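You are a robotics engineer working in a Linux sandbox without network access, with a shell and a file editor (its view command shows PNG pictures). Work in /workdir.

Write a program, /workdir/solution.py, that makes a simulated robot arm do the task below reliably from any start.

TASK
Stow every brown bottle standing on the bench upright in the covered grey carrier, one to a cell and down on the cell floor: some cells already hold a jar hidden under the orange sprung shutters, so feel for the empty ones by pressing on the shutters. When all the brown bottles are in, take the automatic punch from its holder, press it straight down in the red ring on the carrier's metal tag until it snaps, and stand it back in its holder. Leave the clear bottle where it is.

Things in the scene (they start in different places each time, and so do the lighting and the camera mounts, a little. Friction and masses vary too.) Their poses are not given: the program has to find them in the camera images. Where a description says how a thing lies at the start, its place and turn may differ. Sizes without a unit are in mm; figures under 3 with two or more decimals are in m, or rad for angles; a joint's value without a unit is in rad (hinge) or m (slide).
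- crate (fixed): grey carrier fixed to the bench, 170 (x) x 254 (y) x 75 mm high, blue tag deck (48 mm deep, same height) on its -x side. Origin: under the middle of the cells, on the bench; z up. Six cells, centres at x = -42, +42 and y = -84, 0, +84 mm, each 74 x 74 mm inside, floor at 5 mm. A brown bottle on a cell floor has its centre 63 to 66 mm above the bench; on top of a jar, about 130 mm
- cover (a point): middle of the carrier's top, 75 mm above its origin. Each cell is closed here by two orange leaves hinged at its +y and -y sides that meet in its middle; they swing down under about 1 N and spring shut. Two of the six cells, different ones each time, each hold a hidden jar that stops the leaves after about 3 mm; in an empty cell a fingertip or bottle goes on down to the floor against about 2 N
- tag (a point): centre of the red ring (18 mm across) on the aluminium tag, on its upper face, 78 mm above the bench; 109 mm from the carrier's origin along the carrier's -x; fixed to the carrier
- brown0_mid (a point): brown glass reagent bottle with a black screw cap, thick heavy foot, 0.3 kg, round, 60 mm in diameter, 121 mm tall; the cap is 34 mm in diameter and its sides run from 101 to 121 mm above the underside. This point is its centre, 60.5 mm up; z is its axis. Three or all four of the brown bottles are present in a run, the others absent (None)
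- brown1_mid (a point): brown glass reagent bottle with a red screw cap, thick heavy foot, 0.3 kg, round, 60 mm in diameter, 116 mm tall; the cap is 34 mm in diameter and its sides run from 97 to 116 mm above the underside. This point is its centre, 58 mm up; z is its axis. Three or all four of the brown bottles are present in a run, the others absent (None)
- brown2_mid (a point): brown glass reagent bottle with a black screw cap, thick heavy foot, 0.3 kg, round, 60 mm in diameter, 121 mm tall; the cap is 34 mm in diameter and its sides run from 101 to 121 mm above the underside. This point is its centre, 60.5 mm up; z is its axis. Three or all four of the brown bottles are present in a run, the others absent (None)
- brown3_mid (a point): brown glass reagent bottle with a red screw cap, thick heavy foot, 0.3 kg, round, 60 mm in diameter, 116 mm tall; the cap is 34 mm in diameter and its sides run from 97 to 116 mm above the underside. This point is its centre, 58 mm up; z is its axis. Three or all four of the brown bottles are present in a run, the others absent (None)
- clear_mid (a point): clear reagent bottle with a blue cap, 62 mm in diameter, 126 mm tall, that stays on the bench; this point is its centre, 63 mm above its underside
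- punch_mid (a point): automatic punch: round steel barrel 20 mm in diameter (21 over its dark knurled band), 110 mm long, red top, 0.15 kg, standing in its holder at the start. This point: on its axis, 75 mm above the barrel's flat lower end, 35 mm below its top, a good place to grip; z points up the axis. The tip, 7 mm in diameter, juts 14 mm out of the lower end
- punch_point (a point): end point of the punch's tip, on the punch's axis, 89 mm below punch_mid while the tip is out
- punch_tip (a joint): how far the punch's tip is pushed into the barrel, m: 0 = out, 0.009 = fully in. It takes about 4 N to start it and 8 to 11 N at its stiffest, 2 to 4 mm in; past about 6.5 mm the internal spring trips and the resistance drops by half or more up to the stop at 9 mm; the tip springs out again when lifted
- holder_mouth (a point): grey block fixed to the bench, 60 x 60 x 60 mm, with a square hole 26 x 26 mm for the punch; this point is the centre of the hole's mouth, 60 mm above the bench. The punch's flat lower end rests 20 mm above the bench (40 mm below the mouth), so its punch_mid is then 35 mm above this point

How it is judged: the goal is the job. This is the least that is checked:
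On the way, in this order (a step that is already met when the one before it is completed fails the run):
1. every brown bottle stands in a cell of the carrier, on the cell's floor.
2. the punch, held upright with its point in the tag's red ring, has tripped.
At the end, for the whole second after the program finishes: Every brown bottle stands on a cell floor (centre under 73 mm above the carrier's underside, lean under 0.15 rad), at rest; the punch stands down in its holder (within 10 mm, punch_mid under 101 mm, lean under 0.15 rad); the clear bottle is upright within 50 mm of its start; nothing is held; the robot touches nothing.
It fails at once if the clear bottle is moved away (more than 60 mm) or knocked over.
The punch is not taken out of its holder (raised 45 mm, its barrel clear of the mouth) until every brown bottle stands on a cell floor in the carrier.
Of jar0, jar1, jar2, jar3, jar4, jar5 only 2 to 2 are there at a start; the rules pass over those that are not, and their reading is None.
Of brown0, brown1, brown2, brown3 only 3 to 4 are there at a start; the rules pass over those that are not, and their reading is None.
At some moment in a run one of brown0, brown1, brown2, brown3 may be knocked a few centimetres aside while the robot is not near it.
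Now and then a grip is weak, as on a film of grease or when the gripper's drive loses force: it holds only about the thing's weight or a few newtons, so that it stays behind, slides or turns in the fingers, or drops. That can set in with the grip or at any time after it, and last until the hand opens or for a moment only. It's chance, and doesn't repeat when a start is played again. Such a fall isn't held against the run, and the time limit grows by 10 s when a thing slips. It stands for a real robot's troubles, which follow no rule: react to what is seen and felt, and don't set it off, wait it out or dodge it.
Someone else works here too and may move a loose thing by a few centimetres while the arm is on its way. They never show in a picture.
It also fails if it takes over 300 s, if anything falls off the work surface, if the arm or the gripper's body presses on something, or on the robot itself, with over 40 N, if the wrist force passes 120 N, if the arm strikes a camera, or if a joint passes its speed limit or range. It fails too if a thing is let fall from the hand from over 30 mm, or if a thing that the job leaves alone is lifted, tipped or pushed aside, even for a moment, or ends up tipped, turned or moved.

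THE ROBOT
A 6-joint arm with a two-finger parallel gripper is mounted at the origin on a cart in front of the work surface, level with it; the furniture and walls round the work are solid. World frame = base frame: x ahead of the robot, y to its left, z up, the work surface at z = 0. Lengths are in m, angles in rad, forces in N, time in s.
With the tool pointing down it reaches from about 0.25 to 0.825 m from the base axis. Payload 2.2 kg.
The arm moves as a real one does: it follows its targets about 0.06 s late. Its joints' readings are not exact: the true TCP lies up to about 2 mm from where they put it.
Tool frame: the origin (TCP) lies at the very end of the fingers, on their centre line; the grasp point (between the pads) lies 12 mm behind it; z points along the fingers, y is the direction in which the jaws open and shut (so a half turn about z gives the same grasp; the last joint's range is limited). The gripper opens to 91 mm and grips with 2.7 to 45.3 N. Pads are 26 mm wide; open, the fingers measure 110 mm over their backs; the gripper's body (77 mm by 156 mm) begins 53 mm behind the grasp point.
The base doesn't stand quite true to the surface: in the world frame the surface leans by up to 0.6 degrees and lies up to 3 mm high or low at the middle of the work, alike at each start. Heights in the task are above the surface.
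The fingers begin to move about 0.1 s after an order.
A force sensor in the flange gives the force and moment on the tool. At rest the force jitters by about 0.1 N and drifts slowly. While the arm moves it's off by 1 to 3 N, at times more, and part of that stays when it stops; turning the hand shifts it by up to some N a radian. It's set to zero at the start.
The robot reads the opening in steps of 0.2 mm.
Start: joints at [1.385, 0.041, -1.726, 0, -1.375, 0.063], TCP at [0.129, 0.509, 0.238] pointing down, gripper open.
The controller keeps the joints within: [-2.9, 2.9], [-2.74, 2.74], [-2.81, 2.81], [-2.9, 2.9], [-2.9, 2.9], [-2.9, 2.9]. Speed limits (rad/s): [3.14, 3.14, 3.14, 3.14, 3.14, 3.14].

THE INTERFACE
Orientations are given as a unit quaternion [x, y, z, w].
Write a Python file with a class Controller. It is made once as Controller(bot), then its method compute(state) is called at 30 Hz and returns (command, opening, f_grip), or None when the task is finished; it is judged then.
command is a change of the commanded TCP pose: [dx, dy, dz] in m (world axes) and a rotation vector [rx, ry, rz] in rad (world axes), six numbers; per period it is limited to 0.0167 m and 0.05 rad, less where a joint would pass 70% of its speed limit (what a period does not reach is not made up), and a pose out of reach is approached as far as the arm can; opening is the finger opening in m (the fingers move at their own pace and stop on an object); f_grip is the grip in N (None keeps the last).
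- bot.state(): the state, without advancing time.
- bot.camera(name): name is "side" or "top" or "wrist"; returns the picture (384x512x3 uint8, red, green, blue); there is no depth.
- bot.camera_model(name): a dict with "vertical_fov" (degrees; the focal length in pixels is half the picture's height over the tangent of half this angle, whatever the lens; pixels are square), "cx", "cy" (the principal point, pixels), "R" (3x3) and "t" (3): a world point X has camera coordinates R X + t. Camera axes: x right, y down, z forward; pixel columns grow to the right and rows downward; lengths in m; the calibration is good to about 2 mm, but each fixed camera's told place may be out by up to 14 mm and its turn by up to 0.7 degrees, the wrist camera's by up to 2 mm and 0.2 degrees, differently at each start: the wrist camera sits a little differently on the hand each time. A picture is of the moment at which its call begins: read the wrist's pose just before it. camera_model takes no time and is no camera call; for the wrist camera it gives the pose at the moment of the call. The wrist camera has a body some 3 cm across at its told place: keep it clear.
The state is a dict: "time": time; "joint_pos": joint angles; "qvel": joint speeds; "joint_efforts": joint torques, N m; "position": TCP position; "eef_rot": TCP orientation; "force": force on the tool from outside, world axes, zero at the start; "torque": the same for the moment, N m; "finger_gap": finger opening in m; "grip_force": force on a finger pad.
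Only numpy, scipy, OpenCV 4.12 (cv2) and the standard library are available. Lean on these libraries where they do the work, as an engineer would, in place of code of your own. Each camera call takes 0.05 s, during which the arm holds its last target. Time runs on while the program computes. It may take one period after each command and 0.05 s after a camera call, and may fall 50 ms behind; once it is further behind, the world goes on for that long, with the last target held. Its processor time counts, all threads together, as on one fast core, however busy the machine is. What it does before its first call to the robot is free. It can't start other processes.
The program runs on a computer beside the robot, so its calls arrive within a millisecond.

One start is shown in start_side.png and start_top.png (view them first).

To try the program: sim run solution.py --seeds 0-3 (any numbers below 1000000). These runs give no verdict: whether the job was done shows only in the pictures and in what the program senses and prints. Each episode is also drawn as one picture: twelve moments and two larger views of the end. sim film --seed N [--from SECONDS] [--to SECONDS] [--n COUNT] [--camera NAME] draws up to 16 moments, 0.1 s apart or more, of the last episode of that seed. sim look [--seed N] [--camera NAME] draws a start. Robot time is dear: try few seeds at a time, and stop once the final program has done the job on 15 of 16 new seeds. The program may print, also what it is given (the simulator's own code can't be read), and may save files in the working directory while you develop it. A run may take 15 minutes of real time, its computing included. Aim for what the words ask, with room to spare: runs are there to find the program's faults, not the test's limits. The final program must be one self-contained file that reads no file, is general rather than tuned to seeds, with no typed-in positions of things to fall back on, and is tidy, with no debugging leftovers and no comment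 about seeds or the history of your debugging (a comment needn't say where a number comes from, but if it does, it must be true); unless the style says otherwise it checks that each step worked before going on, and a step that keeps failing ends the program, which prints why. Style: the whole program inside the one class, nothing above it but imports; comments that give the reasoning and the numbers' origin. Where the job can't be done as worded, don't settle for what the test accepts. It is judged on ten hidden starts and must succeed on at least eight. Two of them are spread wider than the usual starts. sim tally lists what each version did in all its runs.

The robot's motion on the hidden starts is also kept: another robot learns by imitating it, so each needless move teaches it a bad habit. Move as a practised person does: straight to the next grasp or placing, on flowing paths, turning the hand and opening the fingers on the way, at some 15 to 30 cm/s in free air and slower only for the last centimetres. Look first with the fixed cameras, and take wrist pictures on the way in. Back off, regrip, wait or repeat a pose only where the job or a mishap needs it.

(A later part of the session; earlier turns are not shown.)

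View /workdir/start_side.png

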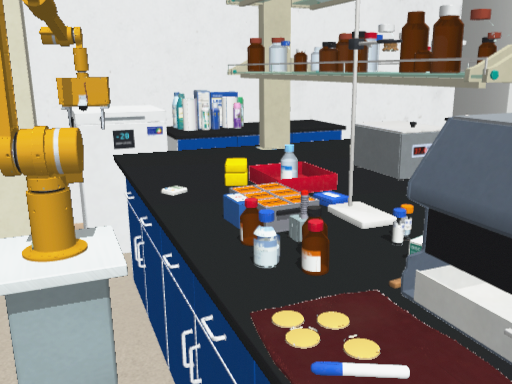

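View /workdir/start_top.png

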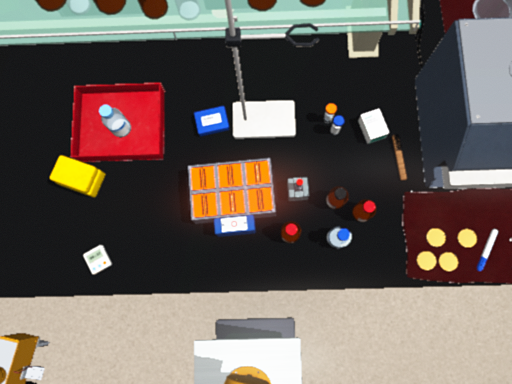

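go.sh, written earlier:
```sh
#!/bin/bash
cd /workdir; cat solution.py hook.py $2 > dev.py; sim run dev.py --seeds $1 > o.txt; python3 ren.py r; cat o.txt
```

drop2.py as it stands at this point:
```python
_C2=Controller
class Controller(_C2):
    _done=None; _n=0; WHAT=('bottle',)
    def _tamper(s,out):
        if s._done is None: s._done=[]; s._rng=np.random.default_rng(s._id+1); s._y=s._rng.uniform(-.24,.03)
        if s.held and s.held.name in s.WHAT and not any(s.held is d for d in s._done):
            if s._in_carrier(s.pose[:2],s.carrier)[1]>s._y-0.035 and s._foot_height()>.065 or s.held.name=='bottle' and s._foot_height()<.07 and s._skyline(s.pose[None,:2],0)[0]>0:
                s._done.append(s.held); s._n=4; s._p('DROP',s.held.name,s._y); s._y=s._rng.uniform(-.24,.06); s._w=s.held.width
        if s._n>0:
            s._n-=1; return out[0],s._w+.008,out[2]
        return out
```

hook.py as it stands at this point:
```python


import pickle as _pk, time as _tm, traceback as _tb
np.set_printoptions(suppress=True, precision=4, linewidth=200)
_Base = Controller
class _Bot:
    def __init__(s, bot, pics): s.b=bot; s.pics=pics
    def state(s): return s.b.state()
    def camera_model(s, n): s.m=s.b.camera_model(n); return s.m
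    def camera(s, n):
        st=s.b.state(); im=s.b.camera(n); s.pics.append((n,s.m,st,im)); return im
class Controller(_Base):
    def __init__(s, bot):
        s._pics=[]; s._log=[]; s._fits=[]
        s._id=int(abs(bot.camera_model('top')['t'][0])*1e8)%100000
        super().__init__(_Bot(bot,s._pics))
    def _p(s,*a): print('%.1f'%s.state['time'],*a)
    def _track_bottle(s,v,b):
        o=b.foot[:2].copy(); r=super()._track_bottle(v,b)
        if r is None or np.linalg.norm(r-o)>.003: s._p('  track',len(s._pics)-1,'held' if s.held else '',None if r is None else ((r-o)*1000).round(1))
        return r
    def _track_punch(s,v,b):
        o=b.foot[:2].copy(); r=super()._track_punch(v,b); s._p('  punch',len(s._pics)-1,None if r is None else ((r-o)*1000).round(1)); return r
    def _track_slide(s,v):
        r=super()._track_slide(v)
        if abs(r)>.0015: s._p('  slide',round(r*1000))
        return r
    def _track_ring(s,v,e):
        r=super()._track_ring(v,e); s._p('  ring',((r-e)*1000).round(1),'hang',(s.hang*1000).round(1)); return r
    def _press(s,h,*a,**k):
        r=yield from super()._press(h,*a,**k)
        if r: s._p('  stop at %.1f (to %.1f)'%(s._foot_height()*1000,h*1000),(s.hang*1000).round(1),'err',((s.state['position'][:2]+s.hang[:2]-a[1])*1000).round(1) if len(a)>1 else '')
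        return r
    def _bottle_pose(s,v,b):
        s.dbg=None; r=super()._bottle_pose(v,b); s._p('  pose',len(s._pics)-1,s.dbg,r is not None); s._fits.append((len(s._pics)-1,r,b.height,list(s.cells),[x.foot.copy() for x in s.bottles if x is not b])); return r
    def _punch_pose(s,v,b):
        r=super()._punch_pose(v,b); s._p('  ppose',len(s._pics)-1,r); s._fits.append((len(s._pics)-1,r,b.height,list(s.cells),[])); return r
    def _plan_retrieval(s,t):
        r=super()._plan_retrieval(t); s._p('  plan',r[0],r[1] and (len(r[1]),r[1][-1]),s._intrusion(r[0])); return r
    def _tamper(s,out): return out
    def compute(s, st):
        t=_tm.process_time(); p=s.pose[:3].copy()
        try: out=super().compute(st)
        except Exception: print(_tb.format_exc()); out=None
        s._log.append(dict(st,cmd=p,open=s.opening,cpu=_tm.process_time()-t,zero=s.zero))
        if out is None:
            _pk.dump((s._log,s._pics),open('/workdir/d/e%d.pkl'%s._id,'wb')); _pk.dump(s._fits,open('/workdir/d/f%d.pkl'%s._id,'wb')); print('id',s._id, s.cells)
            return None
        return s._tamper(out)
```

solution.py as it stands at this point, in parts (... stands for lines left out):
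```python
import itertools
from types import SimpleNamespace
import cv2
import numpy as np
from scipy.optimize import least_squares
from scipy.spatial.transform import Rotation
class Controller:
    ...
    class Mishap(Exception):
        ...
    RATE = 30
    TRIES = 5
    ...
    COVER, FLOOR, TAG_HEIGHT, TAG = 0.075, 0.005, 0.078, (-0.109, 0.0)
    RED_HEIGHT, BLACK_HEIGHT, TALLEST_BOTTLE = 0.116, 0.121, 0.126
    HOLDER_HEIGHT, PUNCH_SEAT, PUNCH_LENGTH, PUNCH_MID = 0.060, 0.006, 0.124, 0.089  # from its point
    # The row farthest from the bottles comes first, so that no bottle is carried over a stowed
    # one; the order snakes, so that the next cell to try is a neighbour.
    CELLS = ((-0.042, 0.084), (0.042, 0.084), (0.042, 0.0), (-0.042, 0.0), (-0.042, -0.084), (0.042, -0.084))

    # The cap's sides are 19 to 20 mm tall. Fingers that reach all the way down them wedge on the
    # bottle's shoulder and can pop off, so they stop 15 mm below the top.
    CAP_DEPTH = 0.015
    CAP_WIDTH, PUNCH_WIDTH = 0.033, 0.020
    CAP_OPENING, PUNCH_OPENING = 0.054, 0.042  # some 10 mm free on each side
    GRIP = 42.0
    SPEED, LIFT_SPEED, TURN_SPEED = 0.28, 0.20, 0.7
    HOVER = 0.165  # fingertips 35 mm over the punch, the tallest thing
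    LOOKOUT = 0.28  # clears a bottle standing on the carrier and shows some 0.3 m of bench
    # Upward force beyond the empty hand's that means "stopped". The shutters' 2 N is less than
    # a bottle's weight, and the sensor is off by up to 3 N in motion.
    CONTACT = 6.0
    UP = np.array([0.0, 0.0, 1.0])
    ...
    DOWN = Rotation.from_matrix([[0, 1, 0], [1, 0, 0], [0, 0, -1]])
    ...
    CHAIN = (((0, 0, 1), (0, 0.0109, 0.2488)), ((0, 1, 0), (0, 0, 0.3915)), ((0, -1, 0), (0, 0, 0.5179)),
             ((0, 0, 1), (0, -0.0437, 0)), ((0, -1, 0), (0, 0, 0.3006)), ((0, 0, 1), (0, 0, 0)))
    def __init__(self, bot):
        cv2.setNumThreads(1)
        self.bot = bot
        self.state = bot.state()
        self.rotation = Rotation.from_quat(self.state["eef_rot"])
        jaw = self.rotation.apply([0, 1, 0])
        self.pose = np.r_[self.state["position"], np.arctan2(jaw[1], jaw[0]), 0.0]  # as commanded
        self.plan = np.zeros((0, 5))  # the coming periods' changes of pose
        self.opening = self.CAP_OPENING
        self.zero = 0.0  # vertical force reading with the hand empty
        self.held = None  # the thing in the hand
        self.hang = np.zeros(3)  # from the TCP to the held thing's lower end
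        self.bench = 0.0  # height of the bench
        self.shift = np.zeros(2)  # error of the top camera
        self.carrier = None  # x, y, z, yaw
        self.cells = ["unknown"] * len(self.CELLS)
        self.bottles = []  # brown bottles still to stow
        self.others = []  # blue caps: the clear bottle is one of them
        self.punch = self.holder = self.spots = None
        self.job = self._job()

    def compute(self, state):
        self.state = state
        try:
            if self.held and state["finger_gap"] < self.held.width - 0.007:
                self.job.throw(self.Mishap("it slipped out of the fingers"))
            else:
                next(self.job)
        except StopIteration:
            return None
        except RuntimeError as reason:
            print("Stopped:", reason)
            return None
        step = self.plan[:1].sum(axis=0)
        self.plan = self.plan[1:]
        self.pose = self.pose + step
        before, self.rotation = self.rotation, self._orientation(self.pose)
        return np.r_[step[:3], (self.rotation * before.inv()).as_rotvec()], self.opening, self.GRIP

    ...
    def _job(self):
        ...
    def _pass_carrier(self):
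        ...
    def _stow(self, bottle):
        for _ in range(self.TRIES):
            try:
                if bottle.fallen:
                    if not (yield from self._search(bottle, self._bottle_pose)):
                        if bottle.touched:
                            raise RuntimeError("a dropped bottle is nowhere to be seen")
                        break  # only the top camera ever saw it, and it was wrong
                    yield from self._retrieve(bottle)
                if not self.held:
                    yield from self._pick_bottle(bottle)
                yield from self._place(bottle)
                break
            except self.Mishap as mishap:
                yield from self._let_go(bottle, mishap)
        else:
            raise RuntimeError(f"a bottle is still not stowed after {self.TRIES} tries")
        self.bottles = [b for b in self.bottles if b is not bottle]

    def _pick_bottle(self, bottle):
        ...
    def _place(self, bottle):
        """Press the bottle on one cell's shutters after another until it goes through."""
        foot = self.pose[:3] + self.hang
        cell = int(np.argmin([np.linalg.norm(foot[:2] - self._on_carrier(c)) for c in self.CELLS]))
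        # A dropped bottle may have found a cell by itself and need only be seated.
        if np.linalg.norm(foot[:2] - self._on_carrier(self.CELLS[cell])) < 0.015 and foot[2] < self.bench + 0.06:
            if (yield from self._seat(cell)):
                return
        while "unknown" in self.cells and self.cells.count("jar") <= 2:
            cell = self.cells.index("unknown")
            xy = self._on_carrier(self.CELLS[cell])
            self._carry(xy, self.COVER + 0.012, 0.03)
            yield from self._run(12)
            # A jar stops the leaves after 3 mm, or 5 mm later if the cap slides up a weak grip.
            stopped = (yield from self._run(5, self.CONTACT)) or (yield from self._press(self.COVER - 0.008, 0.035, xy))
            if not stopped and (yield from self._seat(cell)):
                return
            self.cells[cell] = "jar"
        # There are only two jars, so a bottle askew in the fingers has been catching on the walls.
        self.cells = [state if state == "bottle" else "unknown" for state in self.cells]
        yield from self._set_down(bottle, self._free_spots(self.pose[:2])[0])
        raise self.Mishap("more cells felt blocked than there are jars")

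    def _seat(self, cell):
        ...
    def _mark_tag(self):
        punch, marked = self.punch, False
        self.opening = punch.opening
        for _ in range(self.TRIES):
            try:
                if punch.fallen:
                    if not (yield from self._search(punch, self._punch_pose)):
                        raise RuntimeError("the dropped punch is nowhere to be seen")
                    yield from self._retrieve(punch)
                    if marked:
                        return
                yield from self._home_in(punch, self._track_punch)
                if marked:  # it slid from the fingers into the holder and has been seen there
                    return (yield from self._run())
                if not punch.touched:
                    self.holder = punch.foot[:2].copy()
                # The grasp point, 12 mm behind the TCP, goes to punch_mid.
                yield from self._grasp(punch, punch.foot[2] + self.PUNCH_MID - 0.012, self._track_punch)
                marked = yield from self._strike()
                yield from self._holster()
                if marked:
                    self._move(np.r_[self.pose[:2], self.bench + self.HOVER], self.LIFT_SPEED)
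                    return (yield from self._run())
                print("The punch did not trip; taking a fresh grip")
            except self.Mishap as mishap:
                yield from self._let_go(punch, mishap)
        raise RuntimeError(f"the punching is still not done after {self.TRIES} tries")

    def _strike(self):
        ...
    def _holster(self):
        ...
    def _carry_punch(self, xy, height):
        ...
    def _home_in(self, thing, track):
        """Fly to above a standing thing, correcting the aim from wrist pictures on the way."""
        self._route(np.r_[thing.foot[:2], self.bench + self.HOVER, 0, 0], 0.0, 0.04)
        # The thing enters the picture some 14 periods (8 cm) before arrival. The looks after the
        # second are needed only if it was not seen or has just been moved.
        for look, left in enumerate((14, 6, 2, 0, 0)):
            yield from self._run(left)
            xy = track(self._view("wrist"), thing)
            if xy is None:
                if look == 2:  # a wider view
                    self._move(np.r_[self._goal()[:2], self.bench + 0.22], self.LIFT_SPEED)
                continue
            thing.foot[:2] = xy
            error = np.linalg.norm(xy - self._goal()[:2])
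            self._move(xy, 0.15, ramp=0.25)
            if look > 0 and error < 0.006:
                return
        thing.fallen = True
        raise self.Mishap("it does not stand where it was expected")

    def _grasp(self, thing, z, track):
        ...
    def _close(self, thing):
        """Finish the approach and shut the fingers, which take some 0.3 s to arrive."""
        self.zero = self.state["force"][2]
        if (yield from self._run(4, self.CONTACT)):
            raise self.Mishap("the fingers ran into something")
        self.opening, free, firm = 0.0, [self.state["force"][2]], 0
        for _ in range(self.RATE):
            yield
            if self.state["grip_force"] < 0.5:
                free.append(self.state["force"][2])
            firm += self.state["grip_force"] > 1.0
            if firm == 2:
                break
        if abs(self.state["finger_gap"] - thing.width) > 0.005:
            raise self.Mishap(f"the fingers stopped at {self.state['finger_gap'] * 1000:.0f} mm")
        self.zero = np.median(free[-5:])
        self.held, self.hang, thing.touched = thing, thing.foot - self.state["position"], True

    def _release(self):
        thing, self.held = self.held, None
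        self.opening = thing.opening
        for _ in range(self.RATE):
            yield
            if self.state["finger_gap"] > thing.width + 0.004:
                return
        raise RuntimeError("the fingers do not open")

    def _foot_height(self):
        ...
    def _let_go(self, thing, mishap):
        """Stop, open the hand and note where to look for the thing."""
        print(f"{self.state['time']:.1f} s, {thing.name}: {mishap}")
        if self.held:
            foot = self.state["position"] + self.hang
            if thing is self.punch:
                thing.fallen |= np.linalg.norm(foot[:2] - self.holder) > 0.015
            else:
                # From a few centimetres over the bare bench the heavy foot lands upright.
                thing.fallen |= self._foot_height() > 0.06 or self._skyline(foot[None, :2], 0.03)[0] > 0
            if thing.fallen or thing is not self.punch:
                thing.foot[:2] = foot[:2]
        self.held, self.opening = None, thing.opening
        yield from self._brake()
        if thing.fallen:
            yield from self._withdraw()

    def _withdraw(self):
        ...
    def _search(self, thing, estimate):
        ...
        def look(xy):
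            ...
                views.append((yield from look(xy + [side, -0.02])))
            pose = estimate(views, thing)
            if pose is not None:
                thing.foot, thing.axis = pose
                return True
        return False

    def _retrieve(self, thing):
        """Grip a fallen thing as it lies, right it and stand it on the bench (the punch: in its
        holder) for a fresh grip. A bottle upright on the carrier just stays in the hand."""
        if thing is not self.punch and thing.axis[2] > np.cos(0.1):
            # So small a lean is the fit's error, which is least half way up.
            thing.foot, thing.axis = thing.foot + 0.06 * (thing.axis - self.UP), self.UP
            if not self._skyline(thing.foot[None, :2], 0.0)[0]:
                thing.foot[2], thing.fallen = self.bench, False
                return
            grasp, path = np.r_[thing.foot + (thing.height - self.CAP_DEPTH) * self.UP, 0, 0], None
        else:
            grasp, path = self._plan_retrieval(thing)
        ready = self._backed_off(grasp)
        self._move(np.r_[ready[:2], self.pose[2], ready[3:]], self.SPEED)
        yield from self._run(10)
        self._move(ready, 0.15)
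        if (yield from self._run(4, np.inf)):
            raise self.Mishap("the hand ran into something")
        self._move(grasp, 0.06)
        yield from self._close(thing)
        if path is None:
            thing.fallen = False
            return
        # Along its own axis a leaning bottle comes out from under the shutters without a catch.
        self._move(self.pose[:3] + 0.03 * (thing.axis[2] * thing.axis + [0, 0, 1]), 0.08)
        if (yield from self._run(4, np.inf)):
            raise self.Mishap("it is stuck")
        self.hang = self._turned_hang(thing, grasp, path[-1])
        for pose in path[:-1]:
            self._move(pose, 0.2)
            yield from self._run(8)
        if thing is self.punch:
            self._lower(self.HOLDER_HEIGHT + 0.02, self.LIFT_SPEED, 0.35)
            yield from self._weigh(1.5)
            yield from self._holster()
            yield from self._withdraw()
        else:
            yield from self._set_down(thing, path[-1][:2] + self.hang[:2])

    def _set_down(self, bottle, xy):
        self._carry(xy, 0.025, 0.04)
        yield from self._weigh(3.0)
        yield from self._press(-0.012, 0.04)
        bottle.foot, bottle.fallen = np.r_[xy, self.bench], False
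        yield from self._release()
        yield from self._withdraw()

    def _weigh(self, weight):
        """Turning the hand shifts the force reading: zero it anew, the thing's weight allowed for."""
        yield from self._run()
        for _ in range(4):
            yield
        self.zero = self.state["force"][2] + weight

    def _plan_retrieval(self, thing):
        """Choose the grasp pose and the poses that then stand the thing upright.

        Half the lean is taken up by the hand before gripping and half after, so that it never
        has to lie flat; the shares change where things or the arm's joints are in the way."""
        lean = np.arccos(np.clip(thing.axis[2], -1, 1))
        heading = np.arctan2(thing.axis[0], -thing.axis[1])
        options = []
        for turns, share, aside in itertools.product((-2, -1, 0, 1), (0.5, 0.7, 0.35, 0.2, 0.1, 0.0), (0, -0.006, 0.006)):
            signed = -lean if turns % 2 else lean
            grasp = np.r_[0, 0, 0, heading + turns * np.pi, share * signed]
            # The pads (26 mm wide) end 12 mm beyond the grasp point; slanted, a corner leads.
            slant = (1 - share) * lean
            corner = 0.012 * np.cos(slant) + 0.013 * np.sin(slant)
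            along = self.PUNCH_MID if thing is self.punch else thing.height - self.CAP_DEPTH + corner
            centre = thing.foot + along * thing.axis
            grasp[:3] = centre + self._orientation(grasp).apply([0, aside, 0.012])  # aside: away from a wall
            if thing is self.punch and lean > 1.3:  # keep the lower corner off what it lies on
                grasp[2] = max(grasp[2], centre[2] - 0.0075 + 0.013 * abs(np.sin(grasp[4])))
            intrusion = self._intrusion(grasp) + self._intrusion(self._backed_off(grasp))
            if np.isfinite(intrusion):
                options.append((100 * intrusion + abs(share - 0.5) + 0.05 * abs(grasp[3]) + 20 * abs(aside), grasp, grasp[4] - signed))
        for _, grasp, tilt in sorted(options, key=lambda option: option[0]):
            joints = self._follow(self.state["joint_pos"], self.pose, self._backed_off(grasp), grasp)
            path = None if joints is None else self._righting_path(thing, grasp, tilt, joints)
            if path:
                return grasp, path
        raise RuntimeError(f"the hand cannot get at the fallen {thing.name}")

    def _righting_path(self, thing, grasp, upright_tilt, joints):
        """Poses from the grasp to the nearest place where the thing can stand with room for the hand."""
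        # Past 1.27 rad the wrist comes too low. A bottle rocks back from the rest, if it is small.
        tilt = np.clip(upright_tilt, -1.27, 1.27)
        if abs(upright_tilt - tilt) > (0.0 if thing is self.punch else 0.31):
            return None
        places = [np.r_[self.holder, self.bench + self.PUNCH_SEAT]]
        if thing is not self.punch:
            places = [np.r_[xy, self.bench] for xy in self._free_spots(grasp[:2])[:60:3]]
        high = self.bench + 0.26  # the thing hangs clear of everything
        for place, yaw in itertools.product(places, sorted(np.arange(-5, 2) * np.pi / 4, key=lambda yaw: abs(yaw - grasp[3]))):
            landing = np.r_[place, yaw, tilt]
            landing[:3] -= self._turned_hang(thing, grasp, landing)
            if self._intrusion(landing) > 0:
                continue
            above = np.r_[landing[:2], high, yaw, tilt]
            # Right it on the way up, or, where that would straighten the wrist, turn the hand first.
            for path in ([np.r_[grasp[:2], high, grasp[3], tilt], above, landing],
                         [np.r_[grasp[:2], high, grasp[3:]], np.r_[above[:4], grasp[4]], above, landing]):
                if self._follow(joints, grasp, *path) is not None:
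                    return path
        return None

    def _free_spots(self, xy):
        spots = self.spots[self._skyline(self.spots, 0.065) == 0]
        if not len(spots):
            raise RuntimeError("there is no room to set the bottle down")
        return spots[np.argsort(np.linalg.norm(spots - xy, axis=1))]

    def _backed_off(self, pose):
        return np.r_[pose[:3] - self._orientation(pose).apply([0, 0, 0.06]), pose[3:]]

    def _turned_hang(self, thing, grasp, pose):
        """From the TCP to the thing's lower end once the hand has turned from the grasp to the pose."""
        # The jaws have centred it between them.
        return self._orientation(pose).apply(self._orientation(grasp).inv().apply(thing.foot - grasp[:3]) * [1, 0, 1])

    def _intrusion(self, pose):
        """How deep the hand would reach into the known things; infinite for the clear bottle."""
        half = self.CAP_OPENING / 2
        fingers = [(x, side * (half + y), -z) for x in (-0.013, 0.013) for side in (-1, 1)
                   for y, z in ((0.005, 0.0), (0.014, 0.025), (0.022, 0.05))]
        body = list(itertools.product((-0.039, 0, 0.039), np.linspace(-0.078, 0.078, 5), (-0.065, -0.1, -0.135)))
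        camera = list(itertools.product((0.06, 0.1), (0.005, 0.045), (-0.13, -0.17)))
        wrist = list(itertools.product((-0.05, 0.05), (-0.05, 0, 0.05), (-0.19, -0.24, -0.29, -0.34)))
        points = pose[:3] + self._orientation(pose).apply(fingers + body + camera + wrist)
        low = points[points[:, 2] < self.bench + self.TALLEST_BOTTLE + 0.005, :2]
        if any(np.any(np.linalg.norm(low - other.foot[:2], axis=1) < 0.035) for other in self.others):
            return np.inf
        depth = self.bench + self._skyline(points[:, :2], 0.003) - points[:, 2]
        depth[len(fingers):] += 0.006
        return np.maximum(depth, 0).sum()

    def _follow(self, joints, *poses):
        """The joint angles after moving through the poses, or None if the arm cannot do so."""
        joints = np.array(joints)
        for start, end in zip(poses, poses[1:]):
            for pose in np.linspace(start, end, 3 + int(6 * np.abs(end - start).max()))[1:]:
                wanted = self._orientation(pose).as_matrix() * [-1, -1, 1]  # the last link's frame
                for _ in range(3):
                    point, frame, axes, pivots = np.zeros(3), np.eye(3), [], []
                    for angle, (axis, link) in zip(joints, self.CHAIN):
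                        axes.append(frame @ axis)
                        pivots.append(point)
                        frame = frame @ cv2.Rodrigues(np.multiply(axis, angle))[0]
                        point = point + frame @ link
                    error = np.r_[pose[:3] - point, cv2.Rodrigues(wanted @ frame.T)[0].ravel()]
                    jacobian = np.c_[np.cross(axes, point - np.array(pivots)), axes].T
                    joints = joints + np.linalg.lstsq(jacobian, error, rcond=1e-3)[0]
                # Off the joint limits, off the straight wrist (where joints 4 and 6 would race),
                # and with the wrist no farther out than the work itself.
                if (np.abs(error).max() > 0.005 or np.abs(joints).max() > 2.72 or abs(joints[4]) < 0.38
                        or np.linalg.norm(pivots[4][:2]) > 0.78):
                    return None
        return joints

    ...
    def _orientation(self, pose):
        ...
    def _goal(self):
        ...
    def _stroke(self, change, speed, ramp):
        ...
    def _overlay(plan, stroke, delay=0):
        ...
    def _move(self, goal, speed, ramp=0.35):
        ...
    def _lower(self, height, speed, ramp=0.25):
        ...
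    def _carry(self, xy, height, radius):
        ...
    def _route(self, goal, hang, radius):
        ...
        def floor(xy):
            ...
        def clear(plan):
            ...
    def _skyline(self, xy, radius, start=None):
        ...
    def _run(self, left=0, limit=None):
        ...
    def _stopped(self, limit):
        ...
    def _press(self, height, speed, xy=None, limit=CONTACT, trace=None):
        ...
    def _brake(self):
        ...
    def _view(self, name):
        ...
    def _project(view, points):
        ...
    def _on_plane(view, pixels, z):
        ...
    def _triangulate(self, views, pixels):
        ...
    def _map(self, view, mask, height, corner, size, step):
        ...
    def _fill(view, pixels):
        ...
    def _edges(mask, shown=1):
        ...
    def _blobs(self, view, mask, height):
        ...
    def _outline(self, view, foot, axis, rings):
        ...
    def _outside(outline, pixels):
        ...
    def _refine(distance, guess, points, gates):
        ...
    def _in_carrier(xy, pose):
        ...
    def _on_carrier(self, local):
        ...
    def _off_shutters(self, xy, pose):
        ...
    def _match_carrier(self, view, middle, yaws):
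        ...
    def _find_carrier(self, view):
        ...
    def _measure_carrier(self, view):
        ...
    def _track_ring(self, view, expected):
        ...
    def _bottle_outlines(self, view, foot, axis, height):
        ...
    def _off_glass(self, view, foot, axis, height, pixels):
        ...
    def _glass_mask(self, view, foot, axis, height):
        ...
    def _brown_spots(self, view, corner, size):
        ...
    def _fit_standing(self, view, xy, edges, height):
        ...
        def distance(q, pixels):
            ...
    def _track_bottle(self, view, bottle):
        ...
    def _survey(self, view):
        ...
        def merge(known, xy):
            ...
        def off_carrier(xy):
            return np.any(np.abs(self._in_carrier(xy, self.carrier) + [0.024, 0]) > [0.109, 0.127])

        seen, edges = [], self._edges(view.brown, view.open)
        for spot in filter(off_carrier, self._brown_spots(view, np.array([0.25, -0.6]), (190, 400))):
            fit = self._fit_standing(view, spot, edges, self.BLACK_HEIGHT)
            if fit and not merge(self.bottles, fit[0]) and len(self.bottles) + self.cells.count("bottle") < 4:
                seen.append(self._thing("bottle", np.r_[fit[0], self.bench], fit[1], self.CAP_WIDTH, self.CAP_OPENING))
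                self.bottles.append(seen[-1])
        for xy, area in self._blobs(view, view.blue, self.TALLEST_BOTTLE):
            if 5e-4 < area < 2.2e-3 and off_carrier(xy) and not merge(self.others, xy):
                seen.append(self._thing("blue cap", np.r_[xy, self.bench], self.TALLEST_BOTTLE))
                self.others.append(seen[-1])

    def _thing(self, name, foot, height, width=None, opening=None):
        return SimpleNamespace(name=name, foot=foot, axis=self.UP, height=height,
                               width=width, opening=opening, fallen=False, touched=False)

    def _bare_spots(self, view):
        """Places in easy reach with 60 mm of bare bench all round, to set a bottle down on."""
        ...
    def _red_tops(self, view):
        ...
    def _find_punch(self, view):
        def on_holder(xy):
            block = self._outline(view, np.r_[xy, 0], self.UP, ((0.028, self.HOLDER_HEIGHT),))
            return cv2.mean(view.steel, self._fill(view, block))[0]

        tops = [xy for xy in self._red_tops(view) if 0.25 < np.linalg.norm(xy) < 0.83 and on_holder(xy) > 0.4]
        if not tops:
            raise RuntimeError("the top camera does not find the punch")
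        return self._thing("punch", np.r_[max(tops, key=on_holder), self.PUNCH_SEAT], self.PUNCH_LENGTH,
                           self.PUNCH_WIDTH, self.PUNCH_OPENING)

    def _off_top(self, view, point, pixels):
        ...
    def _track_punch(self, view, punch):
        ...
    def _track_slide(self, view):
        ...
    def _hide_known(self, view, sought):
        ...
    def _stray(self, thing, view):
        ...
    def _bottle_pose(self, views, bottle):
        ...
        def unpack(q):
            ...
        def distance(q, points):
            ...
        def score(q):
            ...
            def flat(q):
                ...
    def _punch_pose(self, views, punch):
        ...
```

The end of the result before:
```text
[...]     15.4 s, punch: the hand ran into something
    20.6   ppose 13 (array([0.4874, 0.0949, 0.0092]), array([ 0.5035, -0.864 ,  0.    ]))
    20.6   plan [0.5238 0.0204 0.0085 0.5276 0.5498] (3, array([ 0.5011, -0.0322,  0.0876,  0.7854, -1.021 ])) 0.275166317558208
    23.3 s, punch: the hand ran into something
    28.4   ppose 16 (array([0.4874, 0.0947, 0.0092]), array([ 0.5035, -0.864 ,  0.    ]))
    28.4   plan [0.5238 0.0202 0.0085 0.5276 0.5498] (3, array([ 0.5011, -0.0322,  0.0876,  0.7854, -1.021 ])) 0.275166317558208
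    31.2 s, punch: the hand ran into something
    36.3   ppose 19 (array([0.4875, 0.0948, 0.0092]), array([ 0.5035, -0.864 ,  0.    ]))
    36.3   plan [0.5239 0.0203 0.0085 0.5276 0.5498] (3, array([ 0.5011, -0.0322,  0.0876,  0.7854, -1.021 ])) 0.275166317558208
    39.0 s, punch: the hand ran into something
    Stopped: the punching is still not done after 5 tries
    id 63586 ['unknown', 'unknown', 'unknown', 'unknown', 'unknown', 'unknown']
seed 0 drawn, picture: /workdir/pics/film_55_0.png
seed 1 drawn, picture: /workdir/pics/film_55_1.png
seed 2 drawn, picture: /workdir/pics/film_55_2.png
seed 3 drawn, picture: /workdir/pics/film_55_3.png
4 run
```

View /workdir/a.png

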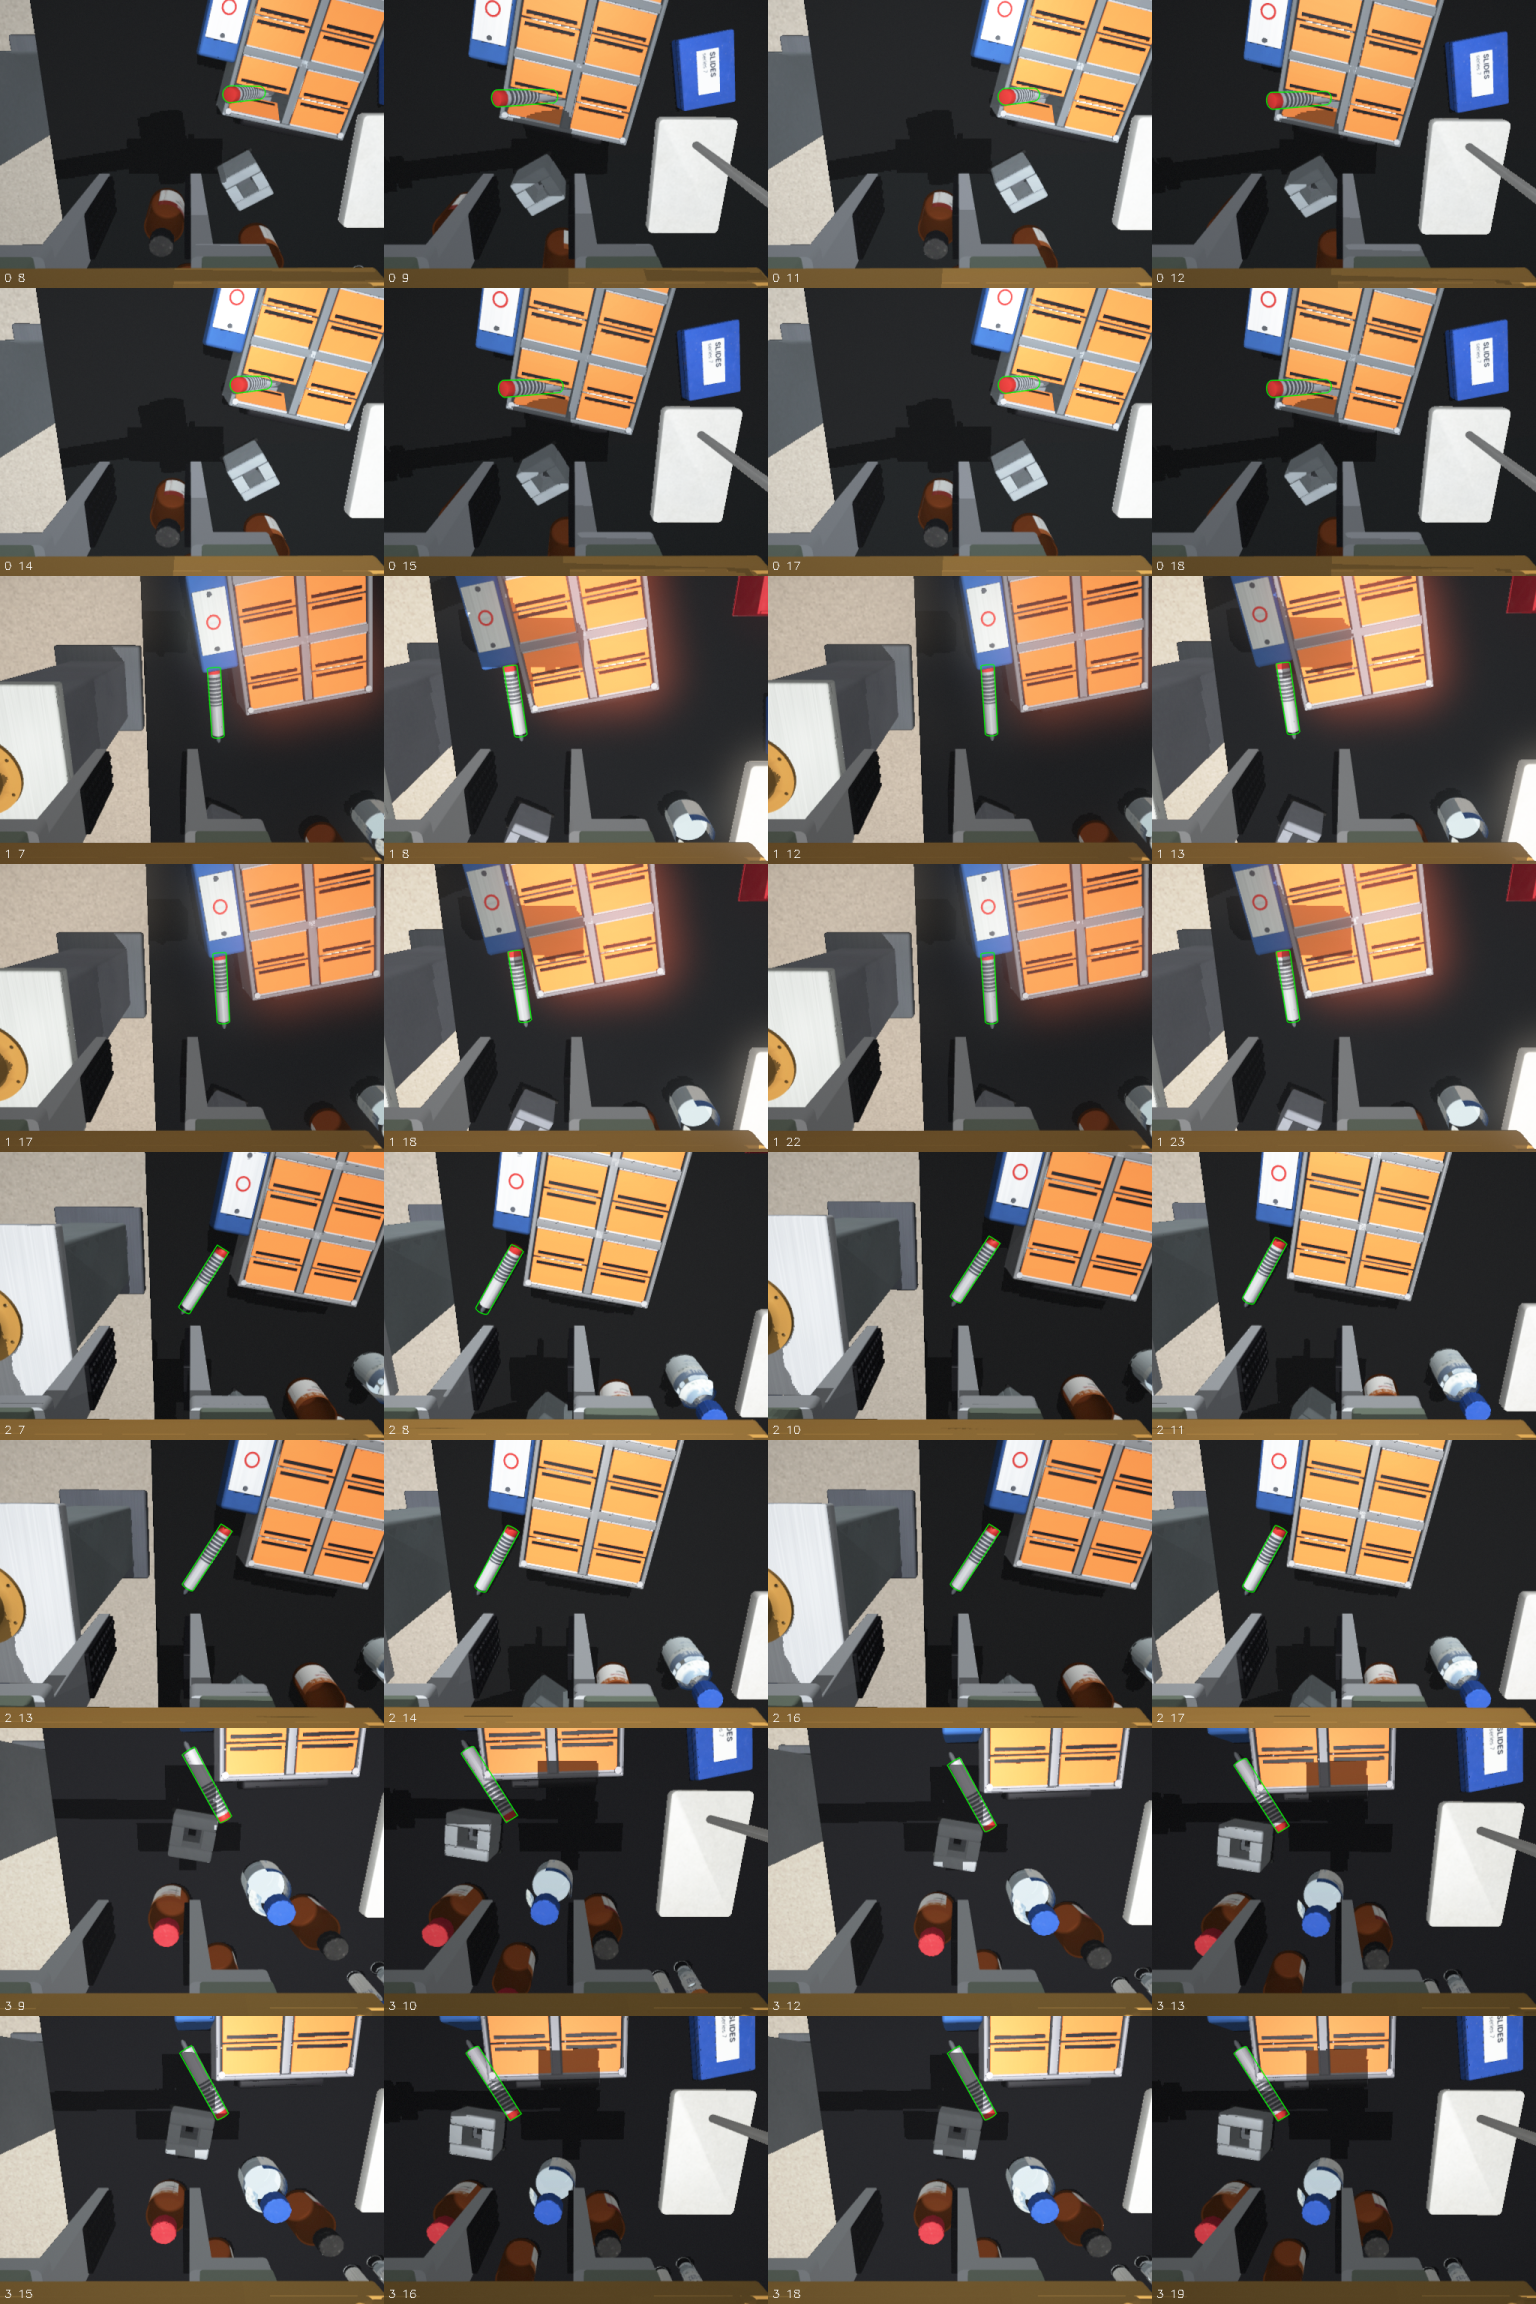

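```bash
cd /workdir; python3 - <<'E'
s=open('solution.py').read()
def rep(a,b,n=1):
    global s
    assert s.count(a)>=1,a
    s=s.replace(a,b)
def between(a,b,new):
    global s
    i=s.index(a); j=s.index(b,i); s=s[:i]+new+s[j:]
rep("""    CAP_WIDTH, PUNCH_WIDTH = 0.033, 0.020
    CAP_OPENING, PUNCH_OPENING = 0.054, 0.042  # some 10 mm free on each side
""","""    CAP_WIDTH, BODY_WIDTH, PUNCH_WIDTH = 0.033, 0.059, 0.020  # less the pads' give
    PLAY = 0.021  # the jaws open this much wider than what they are to grip
""")
rep("""        self.opening = self.CAP_OPENING
        self.zero""","""        self.width, self.shut = self.CAP_WIDTH, False  # what the jaws are set for
        self.zero""")
rep("self.held.width - 0.007","self.width - 0.007")
rep("""        return np.r_[step[:3], (self.rotation * before.inv()).as_rotvec()], self.opening, self.GRIP""",
"""        command = np.r_[step[:3], (self.rotation * before.inv()).as_rotvec()]
        return command, 0.0 if self.shut else self.width + self.PLAY, self.GRIP""")
rep("""                if bottle.fallen:
                    if not (yield from self._search(bottle, self._bottle_pose)):
                        if bottle.touched:
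                            raise RuntimeError("a dropped bottle is nowhere to be seen")
                        break  # only the top camera ever saw it, and it was wrong
                    yield from self._retrieve(bottle)
""","""                if bottle.fallen and not (yield from self._recover(bottle, self._bottle_pose)):
                    break
""")
rep("""        self.opening = punch.opening
""","")
rep("""                    if not (yield from self._search(punch, self._punch_pose)):
                        raise RuntimeError("the dropped punch is nowhere to be seen")
                    yield from self._retrieve(punch)
""","""                    yield from self._recover(punch, self._punch_pose)
""")
rep("""        self._route(np.r_[thing.foot[:2], self.bench + self.HOVER, 0, 0], 0.0, 0.04)
""","""        self.width = thing.width
        self._route(np.r_[thing.foot[:2], self.bench + self.HOVER, 0, 0], 0.0, 0.04)
""")
rep("self.opening, free, firm = 0.0,","self.shut, free, firm = True,")
rep("""- thing.width) > 0.005""","""- self.width) > 0.005""")
rep("""        thing, self.held = self.held, None
        self.opening = thing.opening
""","""        self.held, self.shut = None, False
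""")
rep("> thing.width + 0.004","> self.width + 0.004")
rep("self.held, self.opening = None, thing.opening","self.held, self.shut = None, False")
rep("fit[1], self.CAP_WIDTH, self.CAP_OPENING))","fit[1], self.CAP_WIDTH))")
rep("""self.PUNCH_LENGTH,
                           self.PUNCH_WIDTH, self.PUNCH_OPENING)""","self.PUNCH_LENGTH, self.PUNCH_WIDTH)")
rep("height, width=None, opening=None):","height, width=None):")
rep("width=width, opening=opening, fallen","width=width, fallen")
between("    def _retrieve(","    def _set_down(",'''    def _recover(self, thing, estimate):
        """Get a fallen thing upright: a bottle on the bench or in the hand, the punch in its holder.

        False only for a bottle that was never there, the top camera having been mistaken."""
        for _ in range(2):
            if not (yield from self._search(thing, estimate)):
                if thing.touched or thing is self.punch:
                    raise RuntimeError(f"the {thing.name} is nowhere to be seen")
                return False
            if thing is not self.punch and thing.axis[2] > np.cos(0.1):
                # So small a lean is the fit's error, which is least half way up.
                thing.foot, thing.axis = thing.foot + 0.06 * (thing.axis - self.UP), self.UP
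                if self._skyline(thing.foot[None, :2], 0.0)[0]:  # on or in the carrier
                    yield from self._reach_for(thing, np.r_[thing.foot + (thing.height - self.CAP_DEPTH) * self.UP, 0, 0], thing.width)
                else:
                    thing.foot[2] = self.bench
                thing.fallen = False
                return True
            for grasp, tilt, joints in self._grasps(thing, thing.width, self._righting_grips(thing)):
                path = self._righting_path(thing, grasp, tilt, joints)
                if path:
                    yield from self._right(thing, grasp, path)
                    return True
            yield from self._shift_clear(thing)
        raise RuntimeError(f"the fallen {thing.name} cannot be stood up")

    def _reach_for(self, thing, grasp, width):
        self.width, ready = width, self._backed_off(grasp)
        self._move(np.r_[ready[:2], self.pose[2], ready[3:]], self.SPEED)
        yield from self._run(10)
        self._move(ready, 0.15)
        if (yield from self._run(4, np.inf)):
            raise self.Mishap("the hand ran into something")
        self._move(grasp, 0.06)
        yield from self._close(thing)

    def _right(self, thing, grasp, path):
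        yield from self._reach_for(thing, grasp, thing.width)
        # Along its own axis a leaning bottle comes out from under the shutters without a catch.
        self._move(self.pose[:3] + 0.03 * (thing.axis[2] * thing.axis + self.UP), 0.08)
        if (yield from self._run(4, np.inf)):
            raise self.Mishap("it is stuck")
        self.hang = self._turned_hang(thing, grasp, path[-1])
        for pose in path[:-1]:
            self._move(pose, 0.2)
            yield from self._run(8)
        if thing is self.punch:
            self._lower(self.HOLDER_HEIGHT + 0.02, self.LIFT_SPEED, 0.35)
            yield from self._weigh(1.5)
            yield from self._holster()
            yield from self._withdraw()
        else:
            yield from self._set_down(thing, path[-1][:2] + self.hang[:2])

    def _shift_clear(self, thing):
        """Lay a thing that is too hemmed in for righting in the open, held wherever it can be."""
        if thing is self.punch:
            width, weight, grips = self.PUNCH_WIDTH, 1.5, itertools.product((0, -0.3, -0.55, -0.8, 0.3), (0.07, 0.05, 0.03))
        else:  # tilted more, the gripper's body would meet the bottle
            width, weight, grips = self.BODY_WIDTH, 3.0, itertools.product((0, -0.3, 0.3), (0.045, 0.02))
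        lying = abs(thing.axis[2]) < 0.25
        for grasp, _, joints in self._grasps(thing, width, list(grips) * int(lying)):
            middle = thing.foot[:2] + 0.06 * thing.axis[:2]
            for spot in self._free_spots(middle, 0.125):
                there = np.r_[grasp[:2] + spot - middle, self.bench + 0.18, grasp[3:]]
                path = [np.r_[grasp[:2], there[2:]], there]
                if self._follow(joints, grasp, *path) is not None:
                    yield from self._reach_for(thing, grasp, width)
                    self.hang[2] -= width / 2
                    for pose in path:
                        self._move(pose, 0.2)
                        yield from self._run(6)
                    yield from self._set_down(thing, there[:2] + self.hang[:2], weight)
                    thing.foot[:2], thing.fallen = spot, True
                    return
        raise RuntimeError(f"the hand cannot get at the fallen {thing.name}")

''')
rep("""    def _set_down(self, bottle, xy):
        self._carry(xy, 0.025, 0.04)
        yield from self._weigh(3.0)
""","""    def _set_down(self, thing, xy, weight=3.0):
        self._carry(xy, 0.025, 0.04)
        yield from self._weigh(weight)
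""")
rep("bottle.foot, bottle.fallen = np.r_[xy, self.bench], False","thing.foot, thing.fallen = np.r_[xy, self.bench], False")
between("    def _plan_retrieval(","    def _righting_path(",'''    def _righting_grips(self, thing):
        """Ways to hold a leaning thing for righting it, best first: (hand's lean, height along it).

        At best the hand takes up half the lean before gripping and half after, so that it never
        has to lie flat."""
        lean = np.arccos(np.clip(thing.axis[2], -1, 1))
        for share in (0.5, 0.7, 0.35, 0.2, 0.1, 0.0):
            if thing is self.punch:
                yield from ((share * lean, along) for along in (self.PUNCH_MID, 0.112))
            else:
                # The pads (26 mm wide) end 12 mm beyond the grasp point; slanted, a corner leads.
                slant = (1 - share) * lean
                yield share * lean, thing.height - self.CAP_DEPTH + 0.012 * np.cos(slant) + 0.013 * np.sin(slant)

    def _grasps(self, thing, width, grips):
        """Those grips for which the hand has room and the arm can get there.

        Yields (pose, the tilt at which the thing would then be upright, joint angles)."""
        lean, heading = np.arccos(np.clip(thing.axis[2], -1, 1)), np.arctan2(thing.axis[0], -thing.axis[1])
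        half_turns = sorted((-2, -1, 0, 1), key=lambda turns: abs(heading + turns * np.pi))
        # Gripping a little off centre keeps a finger off a wall alongside.
        for aside, (tilt, along), turns in itertools.product((0, -0.006, 0.006), grips, half_turns):
            sign = -1 if turns % 2 else 1
            grasp = np.r_[thing.foot + along * thing.axis, heading + turns * np.pi, sign * tilt]
            axis_height = grasp[2]
            grasp[:3] += self._orientation(grasp).apply([0, aside, 0.012])
            if thing is self.punch and lean > 1.3:  # keep the pads' lower corner off what it lies on
                grasp[2] = max(grasp[2], axis_height - 0.0075 + 0.013 * abs(np.sin(tilt)))
            if self._has_room(grasp, width) and self._has_room(self._backed_off(grasp), width):
                joints = self._follow(self.state["joint_pos"], self.pose, self._backed_off(grasp), grasp)
                if joints is not None:
                    yield grasp, sign * (tilt - lean), joints

''')
rep("self._free_spots(grasp[:2])[:60:3]]","self._free_spots(grasp[:2], 0.065)]")
rep("if self._intrusion(landing) > 0:","if not self._has_room(landing, thing.width):")
between("    def _free_spots(","    def _backed_off(",'''    def _free_spots(self, xy, room):
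        """Up to 20 places on the bench with that much room round them, the nearest first."""
        spots = self.spots[self._skyline(self.spots, room) == 0]
        if not len(spots):
            raise RuntimeError("there is no room on the bench to set a thing down")
        return spots[np.argsort(np.linalg.norm(spots - xy, axis=1))][:60:3]

''')
rep("self._free_spots(self.pose[:2])[0]","self._free_spots(self.pose[:2], 0.065)[0]")
between("    def _intrusion(","    def _follow(",'''    def _has_room(self, pose, width):
        """Whether points on the open hand stay out of all known things at this pose."""
        half = (width + self.PLAY) / 2
        fingers = [(x, side * (half + y), -z) for x in (-0.013, 0.013) for side in (-1, 1)
                   for y, z in ((0.006, 0.0), (0.01, 0.025), (0.016, 0.05))]
        body = list(itertools.product((-0.039, 0, 0.039), np.linspace(-0.078, 0.078, 7), (-0.062, -0.1, -0.135)))
        camera = list(itertools.product((0.06, 0.1), (0.005, 0.045), (-0.13, -0.17)))
        wrist = list(itertools.product((-0.05, 0.05), (-0.05, 0, 0.05), (-0.19, -0.24, -0.29, -0.34)))
        points = pose[:3] + self._orientation(pose).apply(fingers + body + camera + wrist)
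        return np.all(points[:, 2] > self.bench + self._skyline(points[:, :2], 0.003))

''')
open('solution.py','w').write(s)
h=open('hook.py').read()
i=h.index("    def _plan_retrieval"); j=h.index("    def _tamper")
h=h[:i]+"""    def _reach_for(s,t,g,w):
        s._p('  reach',g,w); yield from super()._reach_for(t,g,w)
"""+h[j:]
h=h.replace("open=s.opening","open=0 if s.shut else s.width+s.PLAY")
open('hook.py','w').write(h)
E
sed -i 's/s._w=s.held.width/s._w=s.width/' drop2.py; ./go.sh 1-2 drop3.py | cut -c1-220;  ./go.sh 3 drop2.py | cut -c1-220
```

```text
seed 1: ran (10.75 s, 0.13 s of it while the program computed)
  peaks (forces smoothed over 0.04 s; joint_speed as a share of its limit): {'wrist_N': 4.56, 'joint_speed': 0.26}
  printed:
    2.8   punch 2 None
    3.1   punch 3 [1.5 2.1]
    4.4   punch 4 [-0.8 -0.2]
    5.5 DROP punch 0.13465510899262945 0.3432438138233203
    6.0 s, punch: it slipped out of the fingers
    9.4   ppose 8 (array([0.4063, 0.0622, 0.0094]), array([-0.0891,  0.996 ,  0.    ]))
    Stopped: there is no room on the bench to set a thing down
    id 64410 ['unknown', 'unknown', 'unknown', 'unknown', 'unknown', 'unknown']
seed 2: ran (11.36 s, 0.11 s of it while the program computed)
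  peaks (forces smoothed over 0.04 s; joint_speed as a share of its limit): {'wrist_N': 4.02, 'joint_speed': 0.26}
  printed:
    3.1   punch 2 [2.6 5.6]
    3.5   punch 3 [ 0.6 -0.5]
    4.7   punch 4 [1.6 1.1]
    6.2 DROP punch 0.24367045505680335 0.3864913297907364
    6.6 s, punch: it slipped out of the fingers
    10.0   ppose 8 (array([0.319 , 0.0055, 0.0101]), array([0.6216, 0.7833, 0.    ]))
    Stopped: there is no room on the bench to set a thing down
    id 65407 ['unknown', 'unknown', 'unknown', 'unknown', 'unknown', 'unknown']
seed 1 drawn, picture: /workdir/pics/film_57_1.png
seed 2 drawn, picture: /workdir/pics/film_57_2.png
2 run
seed 3: ran (110.62 s, 5.72 s of it while the program computed)
  peaks (forces smoothed over 0.04 s; joint_speed as a share of its limit): {'wrist_N': 16.11, 'joint_speed': 0.38}; upsets: ['brown0 was moved 25 mm at 4.2 s', 'brown3 knocked at 36.8 s']
  printed:
    6.1 DROP bottle -0.19732435712115798
    6.6 s, bottle: it slipped out of the fingers
    9.8   pose 7 (np.float64(1.1545749189728247), (array([ 0.6558, -0.0147,  0.0013]), array([0.0116, 0.0361, 0.9993]))) True
    16.3   stop at 4.6 (to -7.0) [   1.    -0.1 -105.7] err 
    18.2   track 12  [-1.5  2.9]
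    20.7 DROP bottle -0.20824779190620266
    21.1 s, bottle: it slipped out of the fingers
    24.5   pose 17 (np.float64(1.175564094179202), (array([ 0.5156, -0.0246,  0.0869]), array([ 0.8478, -0.4888,  0.2058]))) True
    24.5   reach [ 0.5537 -0.0466  0.0841  1.0478  0.    ] 0.059
    34.9   stop at -2.5 (to -12.0) [-38.   21.3 -27.1] err 
    40.5   pose 20 (np.float64(1.0775808369669857), (array([0.3144, 0.466 , 0.029 ]), array([ 0.4253, -0.905 ,  0.    ]))) True
    40.5   reach [0.3613 0.3662 0.0206 0.4393 0.7854] 0.033
    51.4   stop at 2.9 (to -12.0) [  -6.     6.  -110.2] err 
    54.5   track 21  [ 4.8 -3.3]
    58.1   stop at 72.9 (to 67.0) [   0.7    0.6 -100.7] err [ 0.5 -0.6]
    60.5   stop at 4.8 (to -7.0) [   0.7    0.6 -100.7] err 
    62.5   track 25  [-1.5  3.7]
    65.4 DROP bottle -0.1382352451731887
    65.8 s, bottle: it slipped out of the fingers
    69.3   pose 30 (np.float64(1.432088364691566), (array([0.5733, 0.001 , 0.0007]), array([ 0.0282, -0.0078,  0.9996]))) True
    74.3   stop at 72.7 (to 67.0) [   0.4   -0.9 -100.7] err [-0.1 -0.4]
    76.6   stop at 4.8 (to -7.0) [   0.4   -0.9 -100.7] err 
    78.8   track 35  [-1.8  6.1]
    82.2 DROP bottle -0.07667186017948527
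    82.6 s, bottle: it slipped out of the fingers
    85.8   pose 40 (np.float64(1.025109013369112), (array([0.6536, 0.0718, 0.0568]), array([-0.0512,  0.641 ,  0.7658]))) True
    85.8   reach [ 0.6477  0.1458  0.1387  0.0797 -0.3492] 0.033
    94.3   stop at 1.1 (to -12.0) [   0.    -4.1 -110.4] err 
    96.2   track 41  [-3.1 -1.2]
    100.3   stop at 4.7 (to -7.0) [   2.1   -0.5 -105.6] err 
    101.4   punch 45 None
    101.7   punch 46 [2.2 0.5]
    102.9   punch 47 [ 0.7 -0.5]
    104.0   ring [1.1 1.2] hang [  1.2  -0.7 -76.7]
    105.6   stop at 67.9 (to 63.0) [  1.2  -0.7 -76.7] err [-0.2  0.3]
    108.3   stop at 5.9 (to 2.0) [  1.2  -0.7 -76.7] err 
    Done: 4 bottles stowed, tag marked, punch back in its holder
    id 63586 ['bottle', 'jar', 'bottle', 'jar', 'bottle', 'bottle']
seed 3 drawn, picture: /workdir/pics/film_58_3.png
1 run
```

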